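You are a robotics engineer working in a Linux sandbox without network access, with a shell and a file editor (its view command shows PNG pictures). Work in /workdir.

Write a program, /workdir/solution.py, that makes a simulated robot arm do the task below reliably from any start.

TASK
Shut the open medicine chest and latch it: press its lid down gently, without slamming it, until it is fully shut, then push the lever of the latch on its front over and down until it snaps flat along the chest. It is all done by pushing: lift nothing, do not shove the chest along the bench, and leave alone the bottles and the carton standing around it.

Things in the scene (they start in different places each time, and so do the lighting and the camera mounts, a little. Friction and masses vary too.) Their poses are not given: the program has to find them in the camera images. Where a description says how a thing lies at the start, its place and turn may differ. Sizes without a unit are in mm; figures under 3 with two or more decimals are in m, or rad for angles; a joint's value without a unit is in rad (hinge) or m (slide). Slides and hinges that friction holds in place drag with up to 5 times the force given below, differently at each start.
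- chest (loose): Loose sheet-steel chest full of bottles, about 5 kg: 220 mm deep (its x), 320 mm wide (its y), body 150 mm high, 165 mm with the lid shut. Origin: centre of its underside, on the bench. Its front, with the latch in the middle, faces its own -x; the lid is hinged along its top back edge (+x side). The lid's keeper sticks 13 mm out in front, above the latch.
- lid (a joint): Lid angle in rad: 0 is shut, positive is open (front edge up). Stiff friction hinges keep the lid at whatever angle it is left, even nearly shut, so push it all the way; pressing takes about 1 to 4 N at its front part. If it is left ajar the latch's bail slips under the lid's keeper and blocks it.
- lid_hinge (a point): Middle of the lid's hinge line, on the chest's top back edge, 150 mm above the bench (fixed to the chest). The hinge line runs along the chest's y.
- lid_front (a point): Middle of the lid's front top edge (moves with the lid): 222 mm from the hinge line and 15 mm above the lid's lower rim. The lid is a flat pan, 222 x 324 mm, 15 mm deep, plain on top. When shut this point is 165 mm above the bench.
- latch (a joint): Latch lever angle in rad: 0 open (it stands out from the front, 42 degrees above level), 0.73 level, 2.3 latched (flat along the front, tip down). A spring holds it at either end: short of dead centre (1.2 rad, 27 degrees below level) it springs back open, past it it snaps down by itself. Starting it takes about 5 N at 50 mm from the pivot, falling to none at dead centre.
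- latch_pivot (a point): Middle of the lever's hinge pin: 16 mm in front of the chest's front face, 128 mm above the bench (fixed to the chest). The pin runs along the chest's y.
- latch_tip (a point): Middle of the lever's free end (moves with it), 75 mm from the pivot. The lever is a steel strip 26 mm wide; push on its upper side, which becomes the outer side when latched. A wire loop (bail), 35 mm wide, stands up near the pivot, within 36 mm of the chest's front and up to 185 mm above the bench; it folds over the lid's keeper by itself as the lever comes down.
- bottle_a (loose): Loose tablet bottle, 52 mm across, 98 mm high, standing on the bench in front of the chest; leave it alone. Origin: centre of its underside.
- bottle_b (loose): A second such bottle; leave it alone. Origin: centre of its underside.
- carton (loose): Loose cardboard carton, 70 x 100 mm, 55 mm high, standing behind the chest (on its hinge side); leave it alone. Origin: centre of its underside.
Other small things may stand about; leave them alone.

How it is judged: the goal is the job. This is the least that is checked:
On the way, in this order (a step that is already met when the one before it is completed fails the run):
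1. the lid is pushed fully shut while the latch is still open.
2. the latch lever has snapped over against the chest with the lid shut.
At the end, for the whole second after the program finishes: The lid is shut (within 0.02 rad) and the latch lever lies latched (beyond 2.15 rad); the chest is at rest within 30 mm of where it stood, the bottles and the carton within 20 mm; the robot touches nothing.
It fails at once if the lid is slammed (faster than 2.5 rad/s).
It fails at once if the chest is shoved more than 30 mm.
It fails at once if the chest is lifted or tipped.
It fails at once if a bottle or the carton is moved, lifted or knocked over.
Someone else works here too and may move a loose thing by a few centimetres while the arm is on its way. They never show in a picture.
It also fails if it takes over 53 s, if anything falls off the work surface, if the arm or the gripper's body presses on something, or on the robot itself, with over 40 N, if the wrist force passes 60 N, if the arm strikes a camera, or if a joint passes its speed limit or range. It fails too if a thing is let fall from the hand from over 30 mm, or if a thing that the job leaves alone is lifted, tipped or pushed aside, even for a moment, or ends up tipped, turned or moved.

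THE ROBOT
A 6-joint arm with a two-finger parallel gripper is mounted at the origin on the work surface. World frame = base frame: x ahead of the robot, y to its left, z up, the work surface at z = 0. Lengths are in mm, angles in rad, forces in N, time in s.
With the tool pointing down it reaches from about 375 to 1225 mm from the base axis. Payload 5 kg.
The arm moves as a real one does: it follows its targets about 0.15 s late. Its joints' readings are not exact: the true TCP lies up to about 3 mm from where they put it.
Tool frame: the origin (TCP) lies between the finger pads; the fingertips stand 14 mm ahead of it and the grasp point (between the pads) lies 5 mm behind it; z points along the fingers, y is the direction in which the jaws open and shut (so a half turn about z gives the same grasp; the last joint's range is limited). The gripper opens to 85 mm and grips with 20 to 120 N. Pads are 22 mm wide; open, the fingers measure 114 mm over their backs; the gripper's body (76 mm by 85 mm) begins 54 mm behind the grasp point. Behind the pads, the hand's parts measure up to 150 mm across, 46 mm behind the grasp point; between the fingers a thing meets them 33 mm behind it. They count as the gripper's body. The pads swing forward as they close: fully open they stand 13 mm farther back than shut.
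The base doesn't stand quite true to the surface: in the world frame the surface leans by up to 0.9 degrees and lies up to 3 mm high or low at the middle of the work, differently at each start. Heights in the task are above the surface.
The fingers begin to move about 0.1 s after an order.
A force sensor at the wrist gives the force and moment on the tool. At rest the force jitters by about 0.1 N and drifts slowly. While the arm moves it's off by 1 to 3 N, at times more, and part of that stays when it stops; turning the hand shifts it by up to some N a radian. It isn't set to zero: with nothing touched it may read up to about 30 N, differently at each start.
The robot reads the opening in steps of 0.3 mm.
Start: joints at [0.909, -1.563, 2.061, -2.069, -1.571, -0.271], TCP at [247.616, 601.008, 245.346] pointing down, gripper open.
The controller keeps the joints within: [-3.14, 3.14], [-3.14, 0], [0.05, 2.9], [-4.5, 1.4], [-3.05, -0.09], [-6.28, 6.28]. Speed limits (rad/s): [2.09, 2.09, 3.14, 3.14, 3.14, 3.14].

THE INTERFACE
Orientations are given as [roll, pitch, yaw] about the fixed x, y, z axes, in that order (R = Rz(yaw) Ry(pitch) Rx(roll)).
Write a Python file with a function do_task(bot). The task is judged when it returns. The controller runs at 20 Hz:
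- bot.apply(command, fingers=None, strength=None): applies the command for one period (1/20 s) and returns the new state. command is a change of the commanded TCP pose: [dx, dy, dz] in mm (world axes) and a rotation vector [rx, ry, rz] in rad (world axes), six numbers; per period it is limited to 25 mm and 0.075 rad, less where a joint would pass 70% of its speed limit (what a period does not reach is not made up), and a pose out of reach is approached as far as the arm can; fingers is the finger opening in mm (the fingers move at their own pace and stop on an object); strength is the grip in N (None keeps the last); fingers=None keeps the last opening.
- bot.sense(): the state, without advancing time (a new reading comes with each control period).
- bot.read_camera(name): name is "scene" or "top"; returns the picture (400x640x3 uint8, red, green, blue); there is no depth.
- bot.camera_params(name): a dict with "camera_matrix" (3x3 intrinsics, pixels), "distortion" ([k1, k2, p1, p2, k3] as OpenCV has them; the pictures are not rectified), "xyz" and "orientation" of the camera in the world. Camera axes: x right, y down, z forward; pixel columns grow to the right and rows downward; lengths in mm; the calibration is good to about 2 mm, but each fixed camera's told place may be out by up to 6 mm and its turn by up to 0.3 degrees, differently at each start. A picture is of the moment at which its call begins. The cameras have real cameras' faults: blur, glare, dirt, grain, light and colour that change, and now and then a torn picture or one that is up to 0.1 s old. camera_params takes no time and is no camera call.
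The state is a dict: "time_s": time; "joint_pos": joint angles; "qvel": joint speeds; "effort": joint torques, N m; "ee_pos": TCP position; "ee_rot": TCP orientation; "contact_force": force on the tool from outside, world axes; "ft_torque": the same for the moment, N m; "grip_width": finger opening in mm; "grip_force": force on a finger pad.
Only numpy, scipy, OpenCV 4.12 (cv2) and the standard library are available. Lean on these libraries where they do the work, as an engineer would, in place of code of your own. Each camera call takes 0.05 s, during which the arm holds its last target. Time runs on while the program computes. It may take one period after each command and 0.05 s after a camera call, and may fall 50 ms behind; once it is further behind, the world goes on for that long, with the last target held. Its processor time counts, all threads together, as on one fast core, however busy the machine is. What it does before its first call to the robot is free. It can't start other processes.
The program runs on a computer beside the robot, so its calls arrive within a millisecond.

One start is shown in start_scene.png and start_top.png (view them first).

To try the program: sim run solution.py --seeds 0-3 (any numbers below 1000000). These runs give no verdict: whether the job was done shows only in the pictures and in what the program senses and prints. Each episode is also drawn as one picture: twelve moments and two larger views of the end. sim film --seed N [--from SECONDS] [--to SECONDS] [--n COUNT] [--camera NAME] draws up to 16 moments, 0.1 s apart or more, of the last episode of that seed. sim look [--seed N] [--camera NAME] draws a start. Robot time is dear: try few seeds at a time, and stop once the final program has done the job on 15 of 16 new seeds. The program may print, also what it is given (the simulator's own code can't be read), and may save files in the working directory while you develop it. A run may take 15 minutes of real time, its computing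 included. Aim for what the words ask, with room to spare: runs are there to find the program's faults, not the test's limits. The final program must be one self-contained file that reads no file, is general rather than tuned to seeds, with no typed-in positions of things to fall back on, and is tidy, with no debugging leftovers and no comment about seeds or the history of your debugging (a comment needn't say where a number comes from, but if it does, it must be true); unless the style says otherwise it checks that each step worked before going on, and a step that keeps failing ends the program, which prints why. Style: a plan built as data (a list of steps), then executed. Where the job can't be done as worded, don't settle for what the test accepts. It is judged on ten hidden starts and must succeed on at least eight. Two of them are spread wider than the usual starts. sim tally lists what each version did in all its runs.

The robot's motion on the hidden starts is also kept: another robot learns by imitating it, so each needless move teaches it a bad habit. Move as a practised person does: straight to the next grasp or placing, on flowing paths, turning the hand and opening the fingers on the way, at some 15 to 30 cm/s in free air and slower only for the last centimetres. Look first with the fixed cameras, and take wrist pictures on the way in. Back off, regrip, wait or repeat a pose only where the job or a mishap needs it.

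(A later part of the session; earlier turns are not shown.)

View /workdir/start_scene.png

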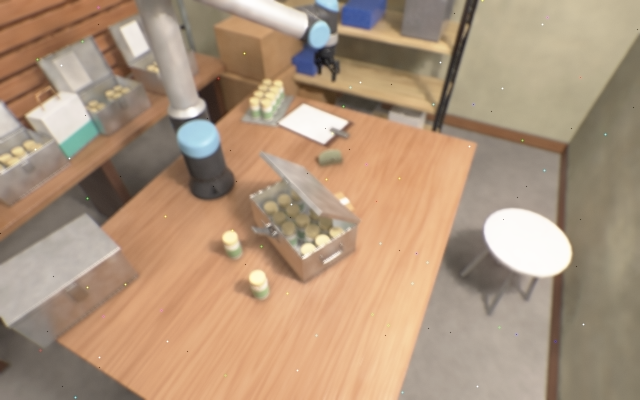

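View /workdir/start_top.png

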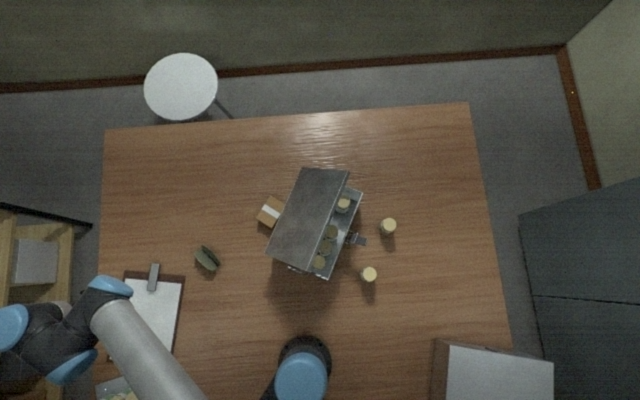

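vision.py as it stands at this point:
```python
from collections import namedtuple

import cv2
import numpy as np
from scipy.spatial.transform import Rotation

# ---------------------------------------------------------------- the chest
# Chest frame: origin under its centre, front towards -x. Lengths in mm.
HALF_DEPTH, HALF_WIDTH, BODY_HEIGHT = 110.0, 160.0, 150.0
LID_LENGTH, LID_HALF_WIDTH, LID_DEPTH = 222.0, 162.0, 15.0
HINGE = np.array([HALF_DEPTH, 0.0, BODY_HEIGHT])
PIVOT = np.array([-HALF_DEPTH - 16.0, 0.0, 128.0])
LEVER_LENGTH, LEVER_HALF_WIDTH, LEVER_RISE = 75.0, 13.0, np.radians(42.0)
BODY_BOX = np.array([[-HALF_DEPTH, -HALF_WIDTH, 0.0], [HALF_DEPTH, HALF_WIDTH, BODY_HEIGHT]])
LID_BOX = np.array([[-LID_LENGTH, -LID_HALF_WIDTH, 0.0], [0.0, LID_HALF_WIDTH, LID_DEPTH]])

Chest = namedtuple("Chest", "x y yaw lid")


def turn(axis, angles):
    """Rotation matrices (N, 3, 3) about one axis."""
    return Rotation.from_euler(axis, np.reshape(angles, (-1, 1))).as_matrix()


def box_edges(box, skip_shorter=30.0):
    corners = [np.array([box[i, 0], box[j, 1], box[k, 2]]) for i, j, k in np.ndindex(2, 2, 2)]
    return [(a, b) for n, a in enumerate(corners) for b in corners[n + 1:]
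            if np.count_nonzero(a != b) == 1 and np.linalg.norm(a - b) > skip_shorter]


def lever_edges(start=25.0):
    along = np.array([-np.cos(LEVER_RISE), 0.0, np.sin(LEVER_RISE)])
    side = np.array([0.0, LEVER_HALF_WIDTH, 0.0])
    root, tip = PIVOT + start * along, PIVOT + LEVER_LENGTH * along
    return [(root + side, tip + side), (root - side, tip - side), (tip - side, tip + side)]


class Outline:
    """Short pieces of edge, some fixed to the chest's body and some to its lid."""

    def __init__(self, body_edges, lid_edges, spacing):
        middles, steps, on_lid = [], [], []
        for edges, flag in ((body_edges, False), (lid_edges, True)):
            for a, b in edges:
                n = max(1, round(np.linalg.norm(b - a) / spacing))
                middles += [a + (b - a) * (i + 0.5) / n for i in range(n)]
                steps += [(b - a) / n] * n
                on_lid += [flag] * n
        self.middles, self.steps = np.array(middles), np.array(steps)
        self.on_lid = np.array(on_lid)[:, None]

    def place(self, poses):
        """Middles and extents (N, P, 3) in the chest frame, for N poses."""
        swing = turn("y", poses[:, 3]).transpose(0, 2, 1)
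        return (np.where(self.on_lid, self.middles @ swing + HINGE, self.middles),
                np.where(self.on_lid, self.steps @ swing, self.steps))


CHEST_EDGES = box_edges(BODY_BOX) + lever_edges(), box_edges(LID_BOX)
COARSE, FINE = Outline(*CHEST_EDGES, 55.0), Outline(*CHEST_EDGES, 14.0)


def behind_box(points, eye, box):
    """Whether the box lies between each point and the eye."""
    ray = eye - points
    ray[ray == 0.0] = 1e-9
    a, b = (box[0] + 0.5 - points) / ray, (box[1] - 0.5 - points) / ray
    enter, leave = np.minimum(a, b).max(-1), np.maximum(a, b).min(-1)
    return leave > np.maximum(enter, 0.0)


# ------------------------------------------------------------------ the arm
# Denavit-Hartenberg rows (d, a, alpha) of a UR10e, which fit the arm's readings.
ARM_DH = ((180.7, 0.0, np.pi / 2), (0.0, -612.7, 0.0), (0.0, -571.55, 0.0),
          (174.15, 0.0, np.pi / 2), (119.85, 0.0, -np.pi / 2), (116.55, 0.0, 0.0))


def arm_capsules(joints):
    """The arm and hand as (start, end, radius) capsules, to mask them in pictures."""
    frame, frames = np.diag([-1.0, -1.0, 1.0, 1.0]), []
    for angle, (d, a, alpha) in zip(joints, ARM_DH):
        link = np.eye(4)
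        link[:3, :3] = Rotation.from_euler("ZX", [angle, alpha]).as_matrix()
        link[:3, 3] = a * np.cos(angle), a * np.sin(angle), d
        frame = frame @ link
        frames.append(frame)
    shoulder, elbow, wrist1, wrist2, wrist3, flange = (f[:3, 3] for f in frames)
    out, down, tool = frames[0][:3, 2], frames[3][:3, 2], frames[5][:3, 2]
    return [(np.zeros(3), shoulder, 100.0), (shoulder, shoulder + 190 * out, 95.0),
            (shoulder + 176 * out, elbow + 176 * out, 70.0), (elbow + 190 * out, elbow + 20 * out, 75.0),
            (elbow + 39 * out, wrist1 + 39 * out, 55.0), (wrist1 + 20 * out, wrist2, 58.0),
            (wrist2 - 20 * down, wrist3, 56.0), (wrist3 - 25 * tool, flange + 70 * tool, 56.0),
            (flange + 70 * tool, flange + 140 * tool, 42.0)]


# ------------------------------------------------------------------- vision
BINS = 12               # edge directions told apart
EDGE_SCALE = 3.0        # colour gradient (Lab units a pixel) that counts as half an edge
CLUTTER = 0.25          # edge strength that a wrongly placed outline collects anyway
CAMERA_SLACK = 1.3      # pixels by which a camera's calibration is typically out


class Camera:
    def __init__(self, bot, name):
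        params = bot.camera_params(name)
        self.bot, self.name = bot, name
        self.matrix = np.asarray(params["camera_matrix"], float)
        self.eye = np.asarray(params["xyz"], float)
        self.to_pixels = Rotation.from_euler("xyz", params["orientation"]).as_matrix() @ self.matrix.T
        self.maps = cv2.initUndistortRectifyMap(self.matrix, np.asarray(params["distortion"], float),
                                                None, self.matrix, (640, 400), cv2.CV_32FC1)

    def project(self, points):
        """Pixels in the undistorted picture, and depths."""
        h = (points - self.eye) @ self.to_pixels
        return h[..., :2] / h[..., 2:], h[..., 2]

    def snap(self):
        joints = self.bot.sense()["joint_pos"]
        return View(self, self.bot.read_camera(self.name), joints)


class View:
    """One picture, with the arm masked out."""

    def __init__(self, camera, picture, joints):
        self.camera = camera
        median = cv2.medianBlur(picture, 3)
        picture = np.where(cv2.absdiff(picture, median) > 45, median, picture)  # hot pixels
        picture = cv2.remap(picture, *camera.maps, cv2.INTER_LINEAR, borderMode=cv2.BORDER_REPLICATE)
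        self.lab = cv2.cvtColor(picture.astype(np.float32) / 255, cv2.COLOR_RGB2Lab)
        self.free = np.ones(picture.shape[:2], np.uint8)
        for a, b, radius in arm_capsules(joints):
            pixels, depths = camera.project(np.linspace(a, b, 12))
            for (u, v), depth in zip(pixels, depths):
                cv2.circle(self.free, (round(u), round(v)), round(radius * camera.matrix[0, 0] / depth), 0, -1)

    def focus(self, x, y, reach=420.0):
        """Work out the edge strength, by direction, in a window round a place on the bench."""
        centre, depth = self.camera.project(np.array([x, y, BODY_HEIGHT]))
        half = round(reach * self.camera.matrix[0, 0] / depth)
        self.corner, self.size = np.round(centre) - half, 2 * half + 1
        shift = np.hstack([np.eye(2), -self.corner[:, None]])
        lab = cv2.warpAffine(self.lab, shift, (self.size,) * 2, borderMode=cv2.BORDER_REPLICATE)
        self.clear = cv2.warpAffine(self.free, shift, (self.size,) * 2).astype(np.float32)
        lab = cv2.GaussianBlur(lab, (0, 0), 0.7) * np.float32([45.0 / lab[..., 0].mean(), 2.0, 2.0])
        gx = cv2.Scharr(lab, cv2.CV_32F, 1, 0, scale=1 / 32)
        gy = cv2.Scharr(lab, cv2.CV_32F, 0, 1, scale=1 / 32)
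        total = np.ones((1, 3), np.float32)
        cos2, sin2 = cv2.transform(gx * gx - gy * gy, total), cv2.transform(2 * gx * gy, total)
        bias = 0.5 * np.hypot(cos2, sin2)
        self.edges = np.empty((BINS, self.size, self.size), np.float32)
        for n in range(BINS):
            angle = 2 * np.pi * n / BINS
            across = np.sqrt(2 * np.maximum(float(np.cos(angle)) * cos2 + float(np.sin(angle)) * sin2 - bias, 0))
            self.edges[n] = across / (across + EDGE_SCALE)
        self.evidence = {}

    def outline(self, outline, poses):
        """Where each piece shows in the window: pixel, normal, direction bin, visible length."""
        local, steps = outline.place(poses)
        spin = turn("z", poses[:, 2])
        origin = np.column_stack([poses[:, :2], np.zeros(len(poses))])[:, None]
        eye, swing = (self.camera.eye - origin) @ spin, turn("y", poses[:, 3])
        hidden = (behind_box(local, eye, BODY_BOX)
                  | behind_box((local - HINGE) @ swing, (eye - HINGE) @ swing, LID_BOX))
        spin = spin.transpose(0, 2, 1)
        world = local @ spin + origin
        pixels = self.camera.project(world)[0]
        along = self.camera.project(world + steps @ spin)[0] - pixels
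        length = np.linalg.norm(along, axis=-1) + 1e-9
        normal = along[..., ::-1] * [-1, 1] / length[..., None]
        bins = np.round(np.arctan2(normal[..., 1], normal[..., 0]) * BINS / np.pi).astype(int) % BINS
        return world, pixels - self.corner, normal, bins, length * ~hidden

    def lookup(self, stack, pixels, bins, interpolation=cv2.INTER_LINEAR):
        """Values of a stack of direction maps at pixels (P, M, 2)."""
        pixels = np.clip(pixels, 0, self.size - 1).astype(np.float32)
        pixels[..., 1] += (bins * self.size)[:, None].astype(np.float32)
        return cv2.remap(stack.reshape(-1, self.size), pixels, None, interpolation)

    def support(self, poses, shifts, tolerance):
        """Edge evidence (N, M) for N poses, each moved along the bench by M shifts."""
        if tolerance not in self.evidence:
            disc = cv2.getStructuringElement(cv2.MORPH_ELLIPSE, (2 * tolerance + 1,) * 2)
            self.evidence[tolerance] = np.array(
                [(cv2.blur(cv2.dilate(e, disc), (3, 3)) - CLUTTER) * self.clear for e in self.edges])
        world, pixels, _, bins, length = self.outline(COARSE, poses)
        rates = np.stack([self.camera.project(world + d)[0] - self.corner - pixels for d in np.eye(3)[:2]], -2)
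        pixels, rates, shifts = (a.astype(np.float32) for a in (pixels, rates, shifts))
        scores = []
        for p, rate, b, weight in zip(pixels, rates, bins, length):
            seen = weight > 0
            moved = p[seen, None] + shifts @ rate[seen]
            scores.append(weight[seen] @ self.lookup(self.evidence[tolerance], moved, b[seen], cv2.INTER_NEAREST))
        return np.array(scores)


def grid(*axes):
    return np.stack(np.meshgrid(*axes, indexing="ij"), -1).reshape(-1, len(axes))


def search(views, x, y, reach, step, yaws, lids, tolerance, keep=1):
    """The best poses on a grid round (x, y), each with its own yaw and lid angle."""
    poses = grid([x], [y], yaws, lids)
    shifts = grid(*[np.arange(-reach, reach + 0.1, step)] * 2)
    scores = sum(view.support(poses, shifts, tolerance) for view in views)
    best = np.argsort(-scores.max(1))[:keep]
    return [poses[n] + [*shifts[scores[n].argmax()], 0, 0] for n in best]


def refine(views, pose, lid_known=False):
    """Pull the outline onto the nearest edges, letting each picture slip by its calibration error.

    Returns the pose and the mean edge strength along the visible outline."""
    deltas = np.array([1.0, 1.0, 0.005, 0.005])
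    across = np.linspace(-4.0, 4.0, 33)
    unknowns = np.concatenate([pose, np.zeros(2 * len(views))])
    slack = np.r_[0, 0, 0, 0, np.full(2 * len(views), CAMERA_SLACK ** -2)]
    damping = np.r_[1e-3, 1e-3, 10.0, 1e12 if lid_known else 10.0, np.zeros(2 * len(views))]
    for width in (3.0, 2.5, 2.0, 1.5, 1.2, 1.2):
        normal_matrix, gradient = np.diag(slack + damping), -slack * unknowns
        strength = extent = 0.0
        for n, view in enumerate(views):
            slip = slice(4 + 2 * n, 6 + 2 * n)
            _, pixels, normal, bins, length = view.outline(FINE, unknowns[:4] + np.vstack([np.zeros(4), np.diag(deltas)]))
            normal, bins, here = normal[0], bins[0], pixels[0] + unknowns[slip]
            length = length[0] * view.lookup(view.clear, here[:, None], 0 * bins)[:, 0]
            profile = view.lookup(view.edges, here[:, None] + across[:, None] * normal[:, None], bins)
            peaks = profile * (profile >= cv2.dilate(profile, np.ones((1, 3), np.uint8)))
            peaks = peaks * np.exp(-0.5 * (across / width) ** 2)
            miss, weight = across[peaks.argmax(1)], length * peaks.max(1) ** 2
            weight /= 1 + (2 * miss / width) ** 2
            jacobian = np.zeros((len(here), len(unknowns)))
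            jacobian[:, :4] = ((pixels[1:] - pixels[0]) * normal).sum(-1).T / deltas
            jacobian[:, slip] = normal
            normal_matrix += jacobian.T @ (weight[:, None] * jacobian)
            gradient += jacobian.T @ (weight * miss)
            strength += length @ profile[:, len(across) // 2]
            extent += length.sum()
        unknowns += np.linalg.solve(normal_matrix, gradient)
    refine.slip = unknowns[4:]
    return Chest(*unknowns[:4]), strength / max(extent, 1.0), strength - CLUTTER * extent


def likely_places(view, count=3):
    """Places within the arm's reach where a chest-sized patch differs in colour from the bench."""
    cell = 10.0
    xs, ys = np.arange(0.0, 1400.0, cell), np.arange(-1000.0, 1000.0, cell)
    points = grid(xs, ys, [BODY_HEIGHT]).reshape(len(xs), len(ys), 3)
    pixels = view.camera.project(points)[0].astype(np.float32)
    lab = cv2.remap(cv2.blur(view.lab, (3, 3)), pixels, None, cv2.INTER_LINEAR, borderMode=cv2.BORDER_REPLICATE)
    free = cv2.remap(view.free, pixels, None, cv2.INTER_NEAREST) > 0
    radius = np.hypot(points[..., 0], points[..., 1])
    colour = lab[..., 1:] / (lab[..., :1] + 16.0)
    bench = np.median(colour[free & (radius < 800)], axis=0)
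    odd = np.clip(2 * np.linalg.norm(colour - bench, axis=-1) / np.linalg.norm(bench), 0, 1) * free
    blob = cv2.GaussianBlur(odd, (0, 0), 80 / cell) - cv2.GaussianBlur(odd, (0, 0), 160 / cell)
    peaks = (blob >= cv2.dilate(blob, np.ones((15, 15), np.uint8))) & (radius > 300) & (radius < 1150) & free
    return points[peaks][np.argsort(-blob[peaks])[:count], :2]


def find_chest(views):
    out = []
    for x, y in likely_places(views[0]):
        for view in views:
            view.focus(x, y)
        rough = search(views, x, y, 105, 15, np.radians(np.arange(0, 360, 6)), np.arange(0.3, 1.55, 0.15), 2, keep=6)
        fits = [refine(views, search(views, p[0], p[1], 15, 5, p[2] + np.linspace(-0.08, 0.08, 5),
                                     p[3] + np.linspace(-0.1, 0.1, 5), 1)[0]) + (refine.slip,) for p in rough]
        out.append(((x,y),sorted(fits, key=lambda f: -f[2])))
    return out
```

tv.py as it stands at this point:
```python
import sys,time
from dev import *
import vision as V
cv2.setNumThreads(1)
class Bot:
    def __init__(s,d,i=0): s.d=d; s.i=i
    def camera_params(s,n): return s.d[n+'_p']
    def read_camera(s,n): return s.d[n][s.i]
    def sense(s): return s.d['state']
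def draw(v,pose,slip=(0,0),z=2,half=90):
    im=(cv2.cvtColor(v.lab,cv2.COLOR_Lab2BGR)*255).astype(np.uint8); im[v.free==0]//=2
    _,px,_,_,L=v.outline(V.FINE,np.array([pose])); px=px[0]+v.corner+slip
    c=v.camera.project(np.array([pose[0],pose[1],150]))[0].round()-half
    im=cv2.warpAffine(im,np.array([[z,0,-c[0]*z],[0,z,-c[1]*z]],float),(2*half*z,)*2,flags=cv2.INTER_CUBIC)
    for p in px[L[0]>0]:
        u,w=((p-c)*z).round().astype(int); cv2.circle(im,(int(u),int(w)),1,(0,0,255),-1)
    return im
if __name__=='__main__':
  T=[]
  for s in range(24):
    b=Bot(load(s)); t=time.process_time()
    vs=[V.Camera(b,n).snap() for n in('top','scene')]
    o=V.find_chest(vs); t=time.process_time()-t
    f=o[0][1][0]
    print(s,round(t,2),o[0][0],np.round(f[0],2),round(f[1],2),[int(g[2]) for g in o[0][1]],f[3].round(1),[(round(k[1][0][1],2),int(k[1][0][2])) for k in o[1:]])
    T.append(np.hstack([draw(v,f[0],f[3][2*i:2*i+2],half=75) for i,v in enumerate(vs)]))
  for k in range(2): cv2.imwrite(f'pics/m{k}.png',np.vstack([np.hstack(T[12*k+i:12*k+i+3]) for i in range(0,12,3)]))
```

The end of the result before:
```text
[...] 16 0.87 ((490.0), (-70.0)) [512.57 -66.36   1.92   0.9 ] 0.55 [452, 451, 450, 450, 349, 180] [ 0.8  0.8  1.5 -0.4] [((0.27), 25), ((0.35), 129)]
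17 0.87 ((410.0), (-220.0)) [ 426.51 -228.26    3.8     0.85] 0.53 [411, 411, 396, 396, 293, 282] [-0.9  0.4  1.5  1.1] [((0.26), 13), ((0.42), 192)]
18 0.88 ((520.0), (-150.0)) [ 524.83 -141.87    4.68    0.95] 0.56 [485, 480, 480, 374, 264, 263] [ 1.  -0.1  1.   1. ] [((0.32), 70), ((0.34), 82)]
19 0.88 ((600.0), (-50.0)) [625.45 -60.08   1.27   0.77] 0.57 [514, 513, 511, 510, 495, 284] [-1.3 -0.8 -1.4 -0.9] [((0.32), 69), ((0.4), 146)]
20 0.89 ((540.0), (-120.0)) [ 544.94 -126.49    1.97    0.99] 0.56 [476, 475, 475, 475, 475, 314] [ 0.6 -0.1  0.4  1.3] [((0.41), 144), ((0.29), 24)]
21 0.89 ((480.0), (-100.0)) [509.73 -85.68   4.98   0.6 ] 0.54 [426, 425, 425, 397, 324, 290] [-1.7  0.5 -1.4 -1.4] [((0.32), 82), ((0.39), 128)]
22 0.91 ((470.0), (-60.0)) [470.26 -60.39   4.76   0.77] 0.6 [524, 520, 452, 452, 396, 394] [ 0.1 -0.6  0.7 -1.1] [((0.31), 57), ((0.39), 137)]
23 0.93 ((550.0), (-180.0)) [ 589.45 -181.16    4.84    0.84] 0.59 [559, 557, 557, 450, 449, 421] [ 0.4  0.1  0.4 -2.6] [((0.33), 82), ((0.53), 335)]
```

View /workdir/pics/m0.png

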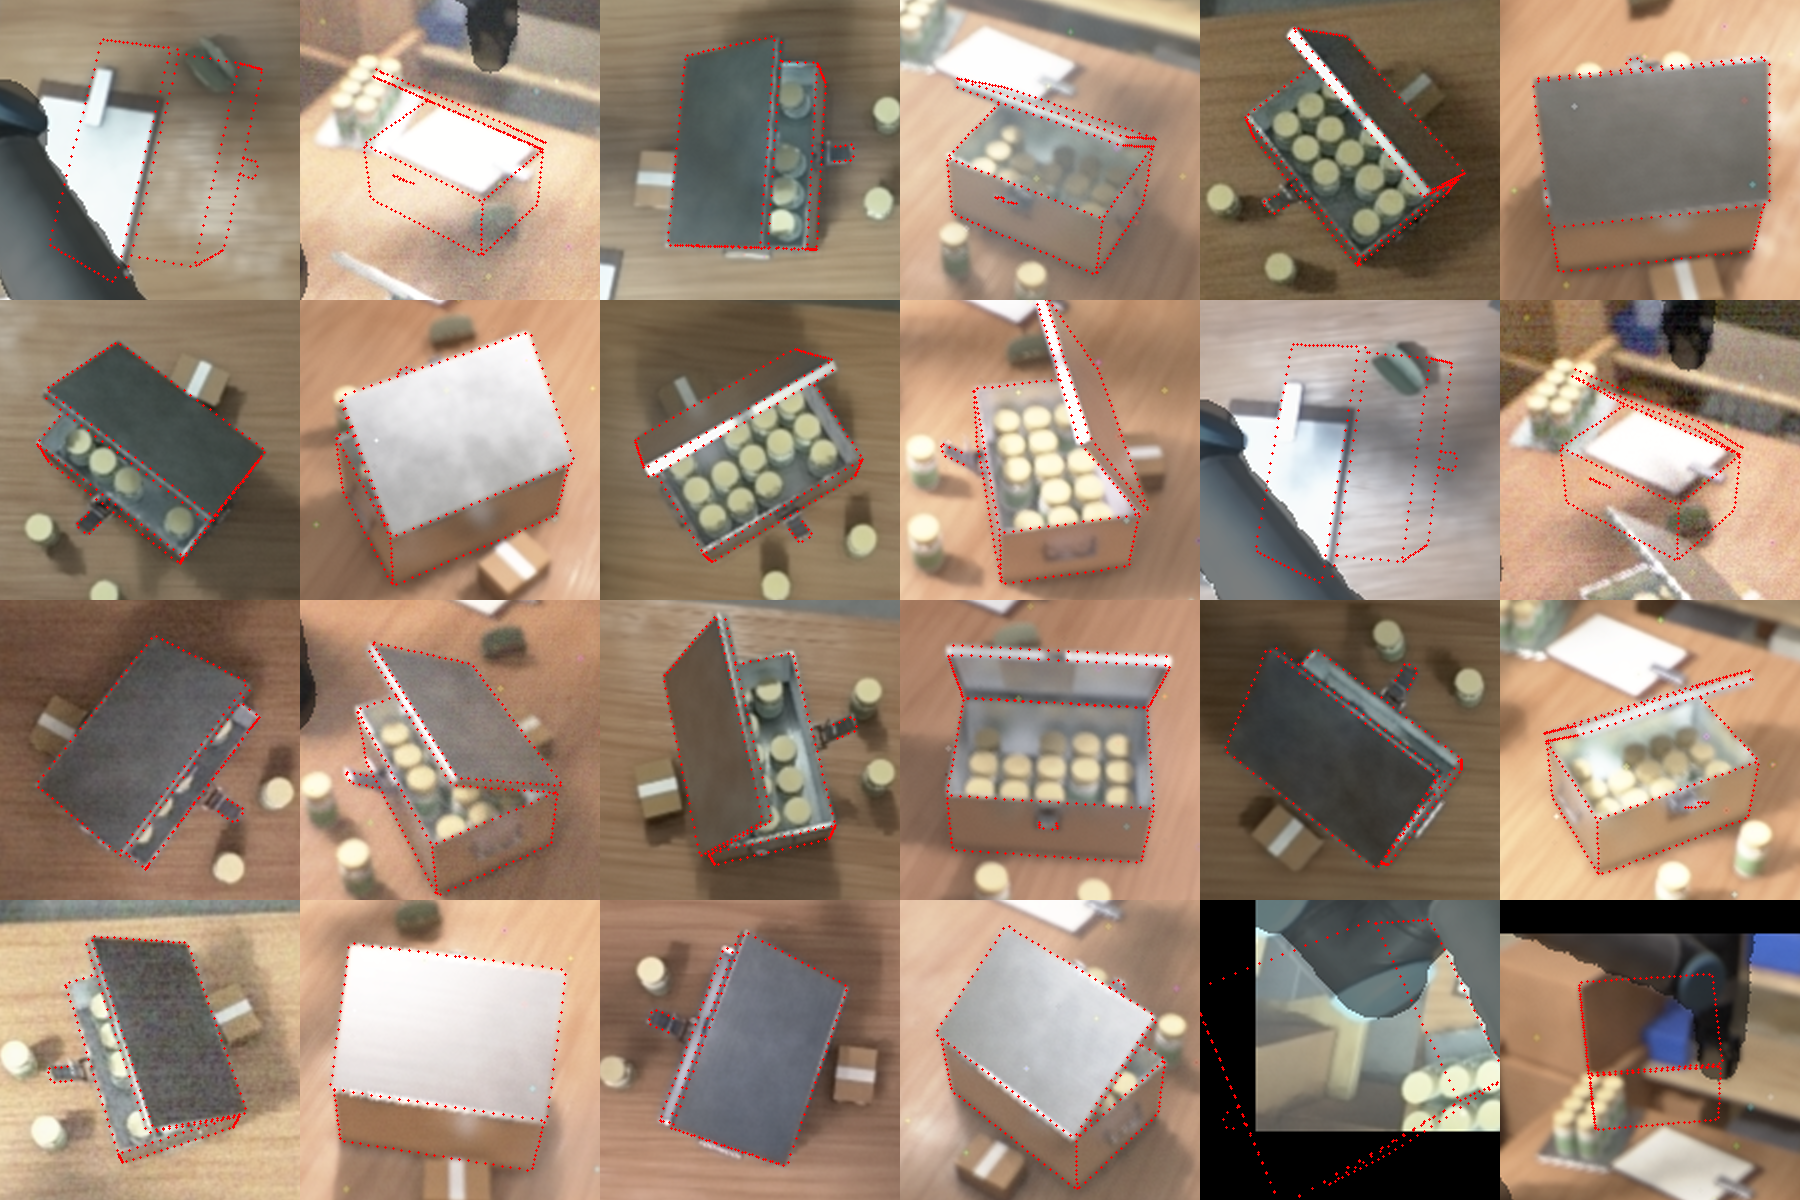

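```bash
cd /workdir; python3 - <<'E'
s=open('vision.py').read()
s=s[:s.index('def likely_places')]
a=s.index('        world, pixels, _, bins, length = self.outline(COARSE'); b=s.index('        return np.array(scores)')
s=s[:a]+'''        world, _, _, bins, length = self.outline(COARSE, poses)
        to_window = self.camera.to_pixels - np.outer(self.camera.to_pixels[:, 2], [*self.corner, 0.0])
        rays = ((world - self.camera.eye) @ to_window).astype(np.float32)
        offsets = (shifts @ to_window[:2]).astype(np.float32).T.copy()
        scores = []
        for ray, direction, weight in zip(rays, bins, length.astype(np.float32)):
            seen = weight > 0
            u, v, depth = ray[seen].T[:, :, None] + offsets[:, None]
            scores.append(weight[seen] @ self.lookup(self.evidence[tolerance], u / depth, v / depth,
                                                     direction[seen], cv2.INTER_NEAREST))
'''+s[b:]
a=s.index('    def lookup'); b=s.index('    def support')
s=s[:a]+'''    def lookup(self, stack, u, v, bins, interpolation=cv2.INTER_LINEAR):
        """Values of a stack of direction maps at pixels u, v (P, M), one direction bin a row."""
        v = np.clip(v, 0, self.size - 1).astype(np.float32) + (bins * self.size)[:, None].astype(np.float32)
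        return cv2.remap(stack.reshape(-1, self.size), u.astype(np.float32), v, interpolation)

    def profiles(self, pixels, normal, bins, across):
        """Edge strength at the given distances across each piece, and whether the arm leaves it in sight."""
        u, v = pixels.T[:, :, None] + normal.T[:, :, None] * across
        return self.lookup(self.edges, u, v, bins), self.lookup(self.clear, u, v, 0 * bins)[:, len(across) // 2]

'''+s[b:]
s=s.replace('''            normal, bins, here = normal[0], bins[0], pixels[0] + unknowns[slip]
            length = length[0] * view.lookup(view.clear, here[:, None], 0 * bins)[:, 0]
            profile = view.lookup(view.edges, here[:, None] + across[:, None] * normal[:, None], bins)
''','''            profile, clear = view.profiles(pixels[0] + unknowns[slip], normal[0], bins[0], across)
            normal, length = normal[0], length[0] * clear
''').replace('len(here)','len(normal)')
a=s.index('def search'); b=s.index('def refine')
s=s[:a]+'''def search(views, x, y, reach, step, yaws, lids, tolerance):
    """For each yaw and lid angle, the best place on a grid round (x, y): rows of x, y, yaw, lid, score."""
    poses = grid([x], [y], yaws, lids)
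    shifts = grid(*[np.arange(-reach, reach + 0.1, step)] * 2)
    scores = sum(view.support(poses, shifts, tolerance) for view in views)
    poses[:, :2] += shifts[scores.argmax(1)]
    return np.column_stack([poses, scores.max(1)])


def best(rows, count):
    return rows[np.argsort(-rows[:, 4])[:count], :4]


'''+s[b:]
s+='''def find_chest(views):
    """Search all the bench that the arm can work on, at any yaw and lid angle."""
    for view in views:
        view.focus(620.0, 0.0, reach=800.0)
    yaws, lids = np.radians(np.arange(0, 360, 8)), np.linspace(0.45, 1.25, 5)
    rough = np.vstack([search(views, x, y, 153, 18, yaws, lids, 2) for x, y in grid([460, 780], [-320, 0, 320])])
    spread = np.linspace(-0.12, 0.12, 5)
    closer = np.vstack([best_row for x, y, yaw, lid in best(rough, 12)
                        for best_row in [max(search(views, x, y, 20, 5, yaw + 0.7*spread, lid + spread, 1),key=lambda r:r[4])]])
    find_chest.dbg=best(rough,12),closer
    return sorted((refine(views, pose)+(refine.slip,) for pose in best(closer, 3)), key=lambda fit: -fit[2])
'''
open('vision.py','w').write(s)
t=open('tv.py').read()
t=t.replace("f=o[0][1][0]","f=o[0]")
a=t.index("    print(s,"); b=t.index("    T.append")
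t=t[:a]+"    r,c=V.find_chest.dbg; ok=lambda p:'+' if np.hypot(*(p[:2]-f[0][:2]))<25 and abs((p[2]-f[0][2]+3.14)%6.28-3.14)<.15 else '-'\n    print(s,round(t,2),np.round(f[0],2),round(f[1],2),[int(g[2]) for g in o],f[3].round(1),''.join(map(ok,r)),''.join(map(ok,c)),int(c[:,4].max()),int(max([0]+[x[4] for x in c if ok(x)=='-'])))\n"+t[b:]
open('tv.py','w').write(t)
E
OMP_NUM_THREADS=1 python3 tv.py | sed 's/np.float64//g'
```

View /workdir/pics/m0.png

```text
0 0.56 [ 513.79 -190.78    1.42    0.97] 0.49 [396, 396, 391] [-2.1 -0.1  0.1 -3.7] +-+---++-+-- +-+++-++-+-+ 537 392
1 0.44 [490.2  165.27   1.49   0.62] 0.46 [305, 303, 302] [-1.1  0.6  0.   0.9] +++--++++--- ++++-++++-++ 419 301
2 0.43 [ 610.22 -136.65    5.29    1.06] 0.58 [466, 465, 462] [ 0.2 -1.8 -0.6  0.7] ++++++++++-- ++++++++++-- 576 404
3 0.43 [576.94 -78.7    5.64   0.7 ] 0.57 [480, 480, 480] [-0.7 -0.2  0.2 -1. ] ++++++---+++ ++++++++-+++ 633 337
4 0.45 [587.14  -2.09   0.63   1.06] 0.57 [467, 464, 306] [-0.1  0.8 -0.4 -1.9] ++------+--- ++------+--- 569 412
5 0.45 [547.85 -54.89   1.01   0.77] 0.51 [416, 412, 389] [-0.9 -0.4  0.3  0.1] ++++++++---- +++++++++--+ 566 433
6 0.45 [485.84 -83.69   0.94   0.61] 0.54 [428, 356, 354] [ 0.4  0.6  0.2 -0.6] ++++--++++-- +++++-+++++- 550 277
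7 0.45 [607.17 -36.39   1.9    1.05] 0.56 [476, 475, 475] [ 0.4 -0.1  0.8 -0.4] ++++-++---+- ++++-++---+- 581 381
8 0.46 [502.9  123.38   2.51   0.73] 0.55 [439, 423, 311] [-1.3  1.3  0.4  0.4] +++++++++--- ++++++++++-- 600 347
9 0.46 [634.7  -71.08   4.98   0.73] 0.6 [425, 425, 412] [ 0.1 -0.9 -1.2 -1.4] ++++++-++-++ ++++++++++++ 540 0
10 0.45 [495.25 -33.5    4.4    0.61] 0.58 [437, 430, 427] [ 0.8  1.2  0.4 -1.9] ++++++------ ++++++-++-+- 580 286
11 0.46 [ 540.21 -170.16    3.67    0.88] 0.58 [501, 500, 500] [ 0.1 -0.3 -0.3  1.3] ++++++-++--- +++++++++-++ 582 392
12 0.46 [583.63 162.11   1.51   0.82] 0.49 [387, 386, 383] [-0.7  0.   0.1  2. ] ++++-+---++- ++++++++++++ 492 0
13 0.46 [ 660.3  -142.94    4.62    0.81] 0.57 [506, 504, 462] [-1.1  0.1 -0.8 -1.4] ++++++++++++ ++++++++++++ 623 0
14 0.45 [ 442.7  -187.95    0.71    0.68] 0.54 [416, 409, 409] [ 0.1  0.2 -0.2  0.6] ++-++-+----+ ++-++-+++--+ 539 454
15 0.45 [585.46 -76.41   4.51   0.78] 0.56 [482, 481, 480] [-0.1 -0.1  1.   1.1] ++++++--+--- ++++++-+++-+ 612 319
16 0.44 [512.95 -66.3    1.92   0.9 ] 0.55 [449, 449, 302] [ 0.8  0.8  1.4 -0.4] ++-++---++-- ++-+++--++-- 524 353
17 0.45 [ 431.16 -233.24    3.8     0.82] 0.53 [410, 406, 400] [-1.6  1.4  1.2  0.2] ++++--++---- +++++-++-++- 522 338
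18 0.45 [ 525.24 -143.1     4.67    0.95] 0.56 [480, 479, 478] [ 0.7 -1.1  1.2  0.7] +++++++++++- +++++++++++- 600 350
19 0.46 [625.31 -60.74   1.27   0.77] 0.57 [520, 510, 497] [-1.4 -0.8 -1.3 -0.9] +++++++++--- +++++++++--- 593 390
20 0.45 [ 545.11 -126.46    1.97    0.98] 0.57 [481, 481, 480] [ 0.6 -0.1  0.4  1.2] +++-+---+--+ +++++--++--+ 556 405
21 0.45 [510.52 -86.73   4.98   0.6 ] 0.54 [437, 414, 409] [-2.   0.7 -1.6 -1.8] ++++++--+--+ ++++++-+++-+ 576 312
22 0.45 [470.26 -60.51   4.76   0.77] 0.6 [526, 526, 460] [ 0.  -0.6  0.7 -1.1] +++++++++++- +++++++++++- 636 255
23 0.45 [ 589.5  -181.11    4.84    0.84] 0.59 [571, 569, 530] [ 0.5  0.1  0.3 -2.6] +++++++----+ ++++++++++-+ 651 339
```

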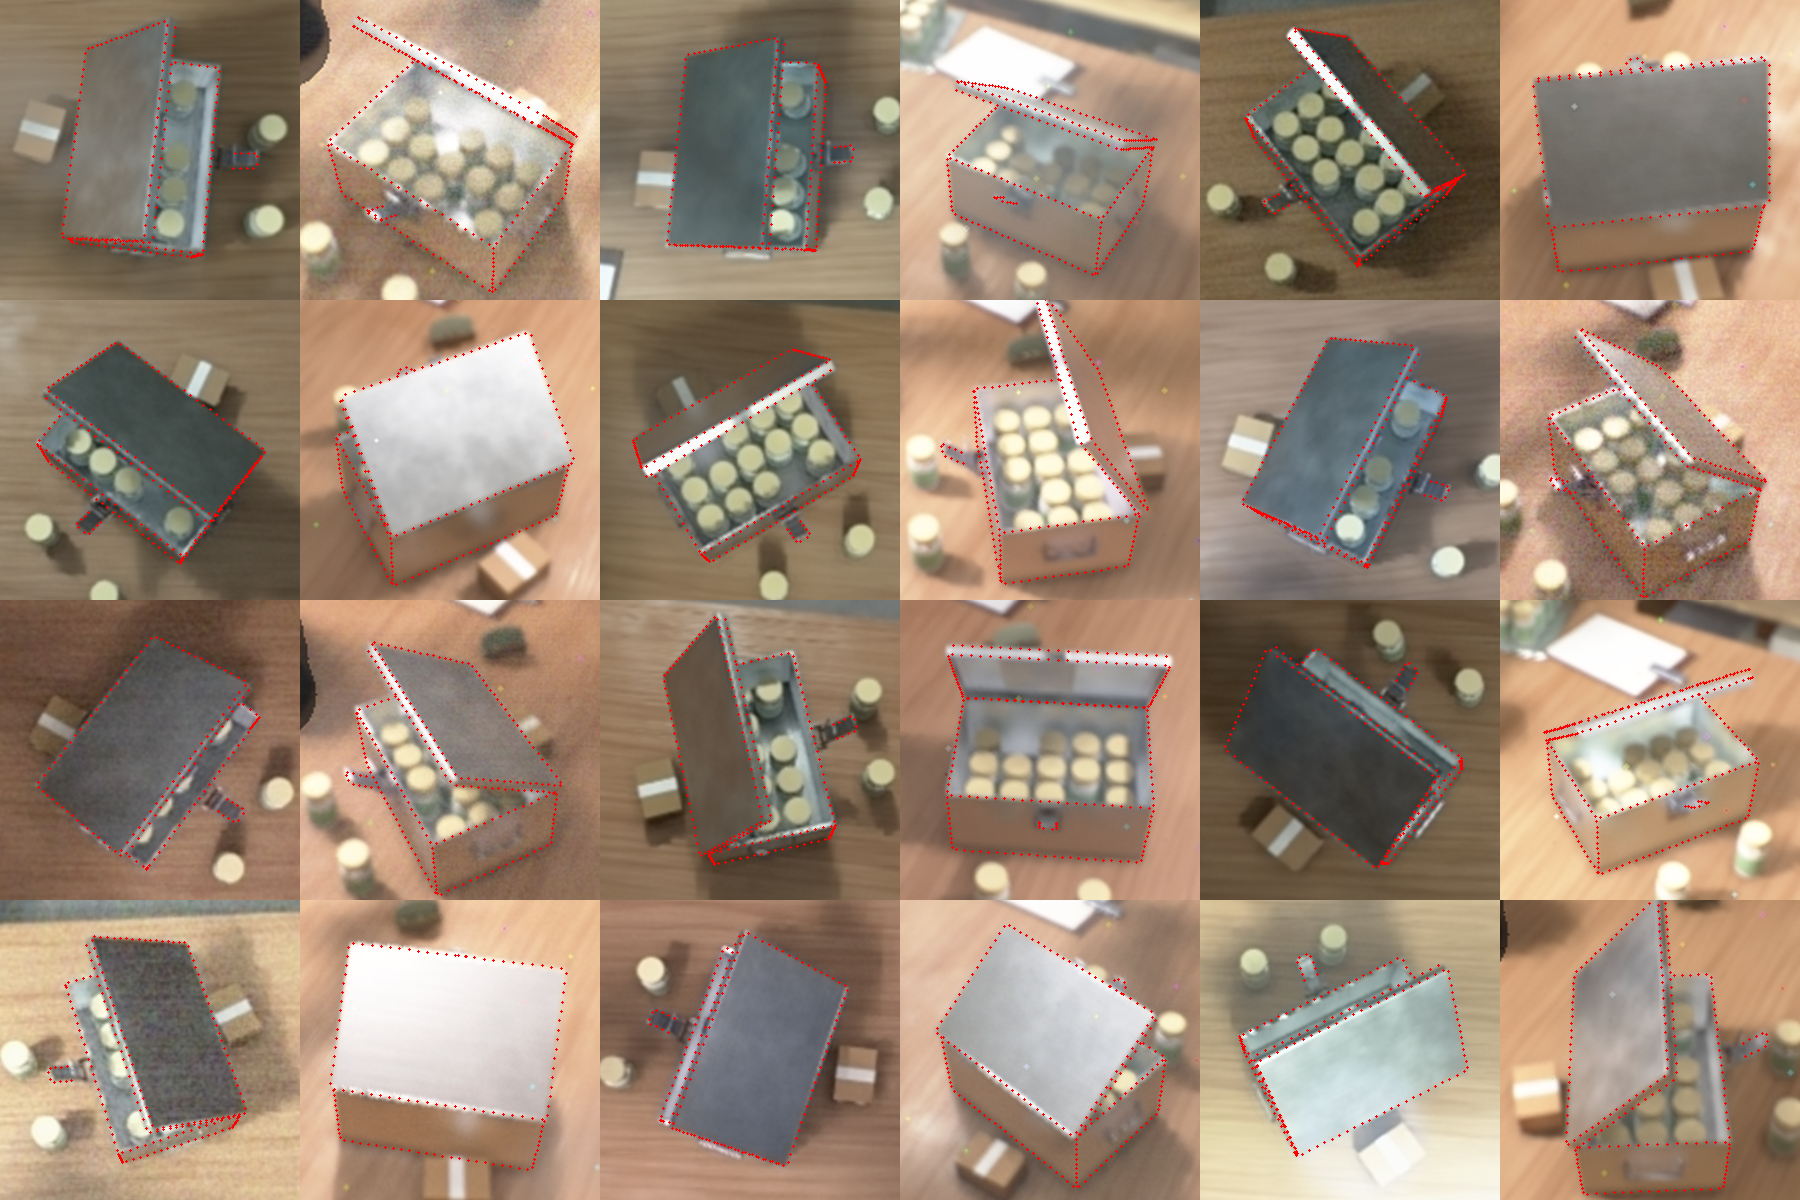

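```bash
cd /workdir; sed -i 's|weight /= 1 + (2 \* miss / width) \*\* 2|weight *= EDGE_TRUST / (1 + (2 * miss / width) ** 2)|; s|^CAMERA_SLACK.*|&\nEDGE_TRUST = 0.12       # weight of one pixel of edge against that error|' vision.py
cat > tr.py <<'E'
from tv import *
for tr in (1,0.12):
  V.EDGE_TRUST=tr; R=[]
  for s in range(24):
    d=load(s);L=[]
    for i in range(4):
        b=Bot(d,i); vs=[V.Camera(b,n).snap() for n in('top','scene')]
        f=V.find_chest(vs)[0]; c=f[0]
        L.append([c.x-170*np.cos(c.yaw),c.y-170*np.sin(c.yaw),c.lid,f[1]])
    L=np.array(L); R.append(np.r_[np.ptp(L[:,:3],axis=0),L[:,3].min()])
  print(tr,np.round(R,2).T)
E
OMP_NUM_THREADS=1 python3 tr.py
```

```text
1 [[3.94 0.67 0.56 0.04 0.52 0.75 0.41 0.53 0.86 0.35 0.63 0.8  0.43 0.78
  1.63 0.14 0.39 4.08 0.41 1.49 0.68 0.56 0.19 0.57]
 [5.33 0.67 0.9  0.44 0.3  1.11 1.92 1.01 1.39 0.89 0.78 0.29 1.08 0.91
  4.37 0.34 0.38 3.81 0.37 2.65 0.61 0.27 0.39 0.68]
 [0.02 0.02 0.   0.   0.   0.   0.01 0.   0.   0.   0.   0.   0.   0.
  0.01 0.   0.   0.04 0.   0.   0.   0.   0.   0.  ]
 [0.49 0.45 0.58 0.57 0.57 0.51 0.53 0.56 0.54 0.59 0.58 0.58 0.49 0.56
  0.53 0.56 0.55 0.53 0.55 0.57 0.57 0.54 0.59 0.59]]
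0.12 [[2.92 0.43 0.38 0.11 0.47 0.38 1.95 0.24 0.36 0.24 0.32 0.25 0.17 0.33
  0.53 0.25 0.4  1.37 0.53 0.68 0.36 0.14 0.04 0.07]
 [1.13 0.16 0.39 0.12 0.15 0.34 1.99 0.2  0.27 1.14 0.2  0.23 0.32 0.51
  1.73 0.17 0.23 2.13 0.25 1.14 0.7  0.17 0.41 0.02]
 [0.01 0.01 0.   0.   0.   0.   0.03 0.   0.   0.   0.   0.   0.   0.
  0.01 0.   0.   0.03 0.   0.   0.   0.   0.   0.  ]
 [0.47 0.45 0.57 0.57 0.57 0.51 0.52 0.56 0.54 0.58 0.59 0.58 0.49 0.56
  0.53 0.56 0.55 0.52 0.55 0.56 0.56 0.54 0.59 0.59]]
```

```bash
cd /workdir; python3 - <<'E'
s=open('vision.py').read()
s=s[:s.index('def find_chest')].replace("    refine.slip = unknowns[4:]\n","")
s=s.replace("return Chest(*unknowns[:4]), strength / max(extent, 1.0), strength - CLUTTER * extent","return Fit(Chest(*unknowns[:4]), strength / max(extent, 1.0), strength - CLUTTER * extent)")
s=s.replace('Chest = namedtuple("Chest", "x y yaw lid")','Chest = namedtuple("Chest", "x y yaw lid")\nFit = namedtuple("Fit", "chest strength score")')
s=s.replace("from scipy.spatial","from scipy.interpolate import BSpline\nfrom scipy.spatial")
s+='''def find_chest(views):
    """Search all the bench that the arm can work on, at any yaw and lid angle."""
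    for view in views:
        view.focus(620.0, 0.0, reach=800.0)
    yaws, lids = np.radians(np.arange(0, 360, 8)), np.linspace(0.45, 1.25, 5)
    rough = np.vstack([search(views, x, y, 153, 18, yaws, lids, 2)
                       for x, y in grid([460, 780], [-320, 0, 320])])
    spread = np.linspace(-0.12, 0.12, 5)
    closer = np.vstack([best(search(views, x, y, 20, 5, yaw + 0.7 * spread, lid + spread, 1), 1)
                        for x, y, yaw, lid, _ in best(rough, 12)])
    return max((refine(views, row[:4]) for row in best(closer, 4)), key=lambda fit: fit.score)


def track_chest(views, chest):
    """Find the chest again, within a few centimetres of where it was, its lid angle known."""
    for view in views:
        view.focus(chest.x, chest.y, reach=340.0)
    rows = search(views, chest.x, chest.y, 70, 5, chest.yaw + np.linspace(-0.3, 0.3, 13), [chest.lid], 1)
    starts = np.array(chest), best(rows, 1)[0, :4]
    return [refine(views, pose, lid_known=True) for pose in starts]


'''
s=s.replace("[:count], :4]","[:count]]")
open('head.py','w').write(s)
E
cat > tail.py <<'E'
# ------------------------------------------------------------------- motion
PERIOD = 0.05
TIP_AHEAD = 14.0        # fingertips ahead of the TCP
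PAD_HALF_WIDTH = 11.0
FREE_SPEED = 280.0      # mm/s
ACCELERATION = 600.0    # mm/s^2
TURN_RADIUS = 250.0     # mm of path that one radian of turning counts as
FORCE_LIMIT = 35.0      # N; any move stops beyond this


class StepFailed(Exception):
    pass


def spline(points):
    """A smooth path that starts and ends at the given rows and rounds off those between."""
    points = np.array(points, float)
    degree = min(2, len(points) - 1)
    knots = np.r_[np.zeros(degree), np.linspace(0, 1, len(points) - degree + 1), np.ones(degree)]
    return BSpline(knots, points, degree)(np.linspace(0, 1, 200))


class Hand:
    """Moves the shut fingers along paths that are given in the chest's frame.

    A path's rows are x, y, z of the fingertips, tilt (the wrist leaning out from the chest's
    front), twist (the jaws' turn away from the hinge line) and speed."""

    def __init__(self, bot, chest):
        self.bot, self.state = bot, bot.sense()
        self.position = np.array(self.state["ee_pos"], float)
        self.rotation = Rotation.from_euler("xyz", self.state["ee_rot"])
        self.frame = self.goal_frame = np.array(chest[:3])
        heading = self.state["ee_rot"][2] - chest.yaw
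        self.half_turns = round(heading / np.pi)
        self.row = np.r_[self.tip(), 0.0, heading - np.pi * self.half_turns, 0.0]
        self.speed = self.head_start = 0.0
        self.tare()

    def tare(self):
        self.zero = np.array(self.state["contact_force"])

    def force(self):
        return self.state["contact_force"] - self.zero

    def tip(self):
        """Where the fingertips are now, in the chest's frame."""
        tip = self.state["ee_pos"] + Rotation.from_euler("xyz", self.state["ee_rot"]).apply([0, 0, TIP_AHEAD])
        return (tip - [*self.frame[:2], 0.0]) @ turn("z", self.frame[2])[0]

    def tcp_pose(self, row):
        rotation = Rotation.from_euler("ZYXZ"[:3], [self.frame[2] + row[4], -row[3], np.pi]) \
            * Rotation.from_euler("z", np.pi * self.half_turns)
        tip = turn("z", self.frame[2])[0] @ row[:3] + [*self.frame[:2], 0.0]
        return tip - rotation.apply([0, 0, TIP_AHEAD]), rotation

    def command(self, row):
        """One control period; a changed estimate of the chest's place is blended in on the way."""
        gap = self.goal_frame - self.frame
        self.frame = self.frame + gap * min(0.4, 6.0 / max(np.linalg.norm(gap * [1, 1, TURN_RADIUS]), 1e-9))
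        position, rotation = self.tcp_pose(row)
        change = np.r_[position - self.position, (rotation * self.rotation.inv()).as_rotvec()]
        self.state = self.bot.apply(change, fingers=0.0, strength=40.0)
        self.position, self.rotation, self.row = position, rotation, np.array(row)

    def follow(self, path, stop=True):
        """Run along a path, yielding the distance left after each period.

        With stop=False the hand keeps its speed into the next path."""
        steps = np.diff(path[:, :5], axis=0) * [1, 1, 1, TURN_RADIUS, TURN_RADIUS]
        lengths = np.linalg.norm(steps, axis=1) + 1e-9
        along = np.r_[0.0, np.cumsum(lengths)]
        bend = np.linalg.norm(np.diff(steps / lengths[:, None], axis=0), axis=1) / lengths[1:]
        limit = np.minimum(path[:, 5], np.sqrt(ACCELERATION / np.r_[1e-9, bend + 1e-9, 1e-9]))
        if stop:
            limit[-1] = 10.0
        reserve = np.minimum.accumulate((limit ** 2 + 2 * ACCELERATION * along)[::-1])[::-1]
        limit = np.sqrt(reserve - 2 * ACCELERATION * along)
        done, self.head_start = self.head_start, 0.0
        while done < along[-1]:
            ahead = done + 0.5 * self.speed * PERIOD
            self.speed = min(self.speed + ACCELERATION * PERIOD, np.interp(ahead, along, limit))
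            if not stop and done + self.speed * PERIOD > along[-1]:
                self.head_start = done - along[-1]
                return
            done += self.speed * PERIOD
            self.command([np.interp(done, along, column) for column in path.T])
            if np.linalg.norm(self.force()) > FORCE_LIMIT:
                self.halt()
                raise StepFailed("the hand met too much resistance")
            yield along[-1] - done
        self.speed = 0.0

    def move(self, path, stop=True):
        for _ in self.follow(path, stop):
            pass

    def halt(self):
        """Stop where the hand is, rather than where its target has run ahead to."""
        self.speed = self.head_start = 0.0
        self.command(np.r_[self.tip(), self.row[3:]])

    def here(self, speed):
        return [*self.row[:5], speed]


# ------------------------------------------------------------------ the job
class Job:
    def __init__(self, bot):
        self.bot = bot
        self.cameras = [Camera(bot, name) for name in ("top", "scene")]
        self.chest = self.hand = None
        self.height_error = 0.0

    def look(self):
        return [camera.snap() for camera in self.cameras]

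    def update(self, views):
        fits = track_chest(views, self.chest)
        print(self.bot.sense()["time_s"], [(np.round(f.chest, 2), round(f.strength, 2), int(f.score)) for f in fits])
        fit = max(fits, key=lambda f: f.score)
        self.chest = fit.chest
        self.hand.goal_frame = np.array(fit.chest[:3])

    def locate(self):
        fit = find_chest(self.look())
        print(np.round(fit.chest, 2), fit[1:])
        if fit.strength < 0.38:
            raise StepFailed("no chest in the pictures")
        self.chest = fit.chest
        self.hand = Hand(self.bot, fit.chest)

    def lid_arc(self):
        first, last = self.chest.lid + 0.13, 0.07
        angles = np.linspace(first, last, 100)
        radii = np.interp(angles, [0.15, 1.2], [178.0, 202.0])
        edge = HINGE + np.einsum("nij,nj->ni", turn("y", angles),
                                 np.column_stack([-radii, 0 * radii, LID_DEPTH + 0 * radii]))
        speeds = np.interp(angles, [last, last + 0.15, first - 0.35, first - 0.2], [20.0, 120.0, 120.0, 80.0])
        return np.column_stack([edge + [PAD_HALF_WIDTH, 0, 0], 0 * radii, 0 * radii, speeds])

    def reach_lid(self):
        hand, arc = self.hand, self.lid_arc()
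        start, end = np.array(hand.here(FREE_SPEED)), arc[0]
        inward = (arc[1, :3] - end[:3]) / np.linalg.norm(arc[1, :3] - end[:3])
        lined_up = np.r_[end[:3] - 55.0 * inward, 0, 0, FREE_SPEED]
        swing = turn("y", self.chest.lid)[0]
        for rise in range(0, 300, 10):
            between = [start + share * (lined_up - start) for share in (0.3, 0.8)]
            for row in between:
                row[2] = lined_up[2] + rise
            path = spline([start, *between, lined_up, end])
            on_lid = (path[:, :3] - HINGE) @ swing
            clearance = np.linalg.norm(on_lid - np.clip(on_lid, *LID_BOX), axis=1)
            to_go = np.linalg.norm(path[:, :3] - end[:3], axis=1)
            if np.all(clearance > np.minimum(18.0 + 0.35 * to_go, 70.0)):
                break
        print("rise", rise)
        looked = False
        for left in hand.follow(path, stop=False):
            if left < 45 and not looked:
                self.update(self.look())
                looked = True
        hand.tare()

    def shut_lid(self):
        hand = self.hand
        hand.move(self.lid_arc(), stop=False)
        start = hand.here(20.0)
        end = np.array(start) - [0, 0, 30, 0, 0, 0]
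        drag = []
        for _ in hand.follow(spline([start, end])):
            drag.append(hand.force()[2])
            if drag[-1] > np.median(drag) + 6.0:
                break
        else:
            raise StepFailed("the lid never came to rest")
        self.height_error = hand.tip()[2] - BODY_HEIGHT - LID_DEPTH
        hand.halt()
        print("height", self.height_error, drag[0], drag[-1])
        self.chest = self.chest._replace(lid=0.0)
        self.update(self.look())

    def at_lever(self, out, z, tilt, speed):
        """The row that puts the fingertips' inner edge so far out from the pivot, at height z."""
        return [PIVOT[0] - out - PAD_HALF_WIDTH * np.cos(tilt), 0.0,
                z + self.height_error - PAD_HALF_WIDTH * np.sin(tilt), tilt, 0.0, speed]

    def reach_lever(self):
        hand = self.hand
        start = np.array(hand.here(180.0))
        hand.move(spline([start, start + [-5, 0, 48, 0, 0, 0], self.at_lever(34, 216, 0, 180),
                          self.at_lever(36, 190, 0, 70)]), stop=False)
        hand.tare()

    def push_lever(self):
        rows = [(36, 190, 0, 70), (37, 178, 0, 60), (50, 156, 0.05, 90), (51, 126, 0.2, 90),
                (38, 106, 0.31, 80), (27, 97, 0.35, 70)]
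        self.hand.move(spline([self.at_lever(*row) for row in rows]))

    def withdraw(self):
        hand = self.hand
        hand.move(spline([hand.here(200), self.at_lever(55, 160, 0.3, 200), self.at_lever(150, 260, 0.2, 200)]))
        for _ in range(4):
            hand.command(hand.row)
        self.look()


def do_task(bot):
    job = Job(bot)
    for f in (job.locate, job.reach_lid, job.shut_lid, job.reach_lever, job.push_lever, job.withdraw):
        f()
        print(f.__name__, bot.sense()["time_s"])
E
cat > wrap.py <<'E'

import pickle as _pk, os as _os, time as _tm
class _Rec:
    def __init__(s,b): s.b=b; s.log=[]; s.pics=[]
    def sense(s): return s.b.sense()
    def camera_params(s,n): return s.b.camera_params(n)
    def read_camera(s,n):
        st=s.b.sense(); im=s.b.read_camera(n); s.pics.append((n,st,im)); return im
    def apply(s,c,**k):
        st=s.b.apply(c,**k); s.log.append((np.array(c),st)); return st
_do=do_task
def do_task(bot):
    r=_Rec(bot)
    try: _do(r)
    finally:
        p={n:bot.camera_params(n) for n in('top','scene')}
        _pk.dump(dict(log=r.log,pics=r.pics,params=p),open('/workdir/runs/new.pkl','wb'))
E
mkdir -p runs; cat > go.sh <<'E'
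cat $SRC wrap.py > trial.py
for s in "$@"; do sim run trial.py --seeds $s | grep -v '^1 run'; mv runs/new.pkl runs/r$s.pkl; done
E
SRC="head.py tail.py" bash go.sh 4
```

```text
seed 4: stopped at 6.88 s: the program stopped with an error, or used up its computing time (6.88 s, 0.58 s of it while the program computed)
  peaks (forces smoothed over 0.04 s; joint_speed as a share of its limit): {'wrist_N': 42.95, 'joint_speed': 0.23}
  printed:
    Traceback (most recent call last):
      File "/workdir/trial.py", line 505, in do_task
        try: _do(r)
             ~~~^^^
      File "/workdir/trial.py", line 490, in do_task
        f()
        ~^^
      File "/workdir/trial.py", line 450, in shut_lid
        for _ in hand.follow(spline([start, end])):
                 ~~~~~~~~~~~^^^^^^^^^^^^^^^^^^^^^^
      File "/workdir/trial.py", line 368, in follow
        raise StepFailed("the hand met too much resistance")
    program.StepFailed: the hand met too much resistance
    [ 5.844e+02 -3.000e-02  6.300e-01  1.060e+00] (np.float64(0.5718094128400102), np.float64(469.2363501336612))
    locate 0.6833
    rise 0
    3.6333 [(array([5.8428e+02, 5.7000e-01, 6.4000e-01, 1.0600e+00]), np.float64(0.54), 323), (array([5.8428e+02, 5.7000e-01, 6.4000e-01, 1.0600e+00]), np.float64(0.54), 323)]
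    reach_lid 3.9333
seed 4 drawn, picture: /workdir/pics/film_25_4.png
```

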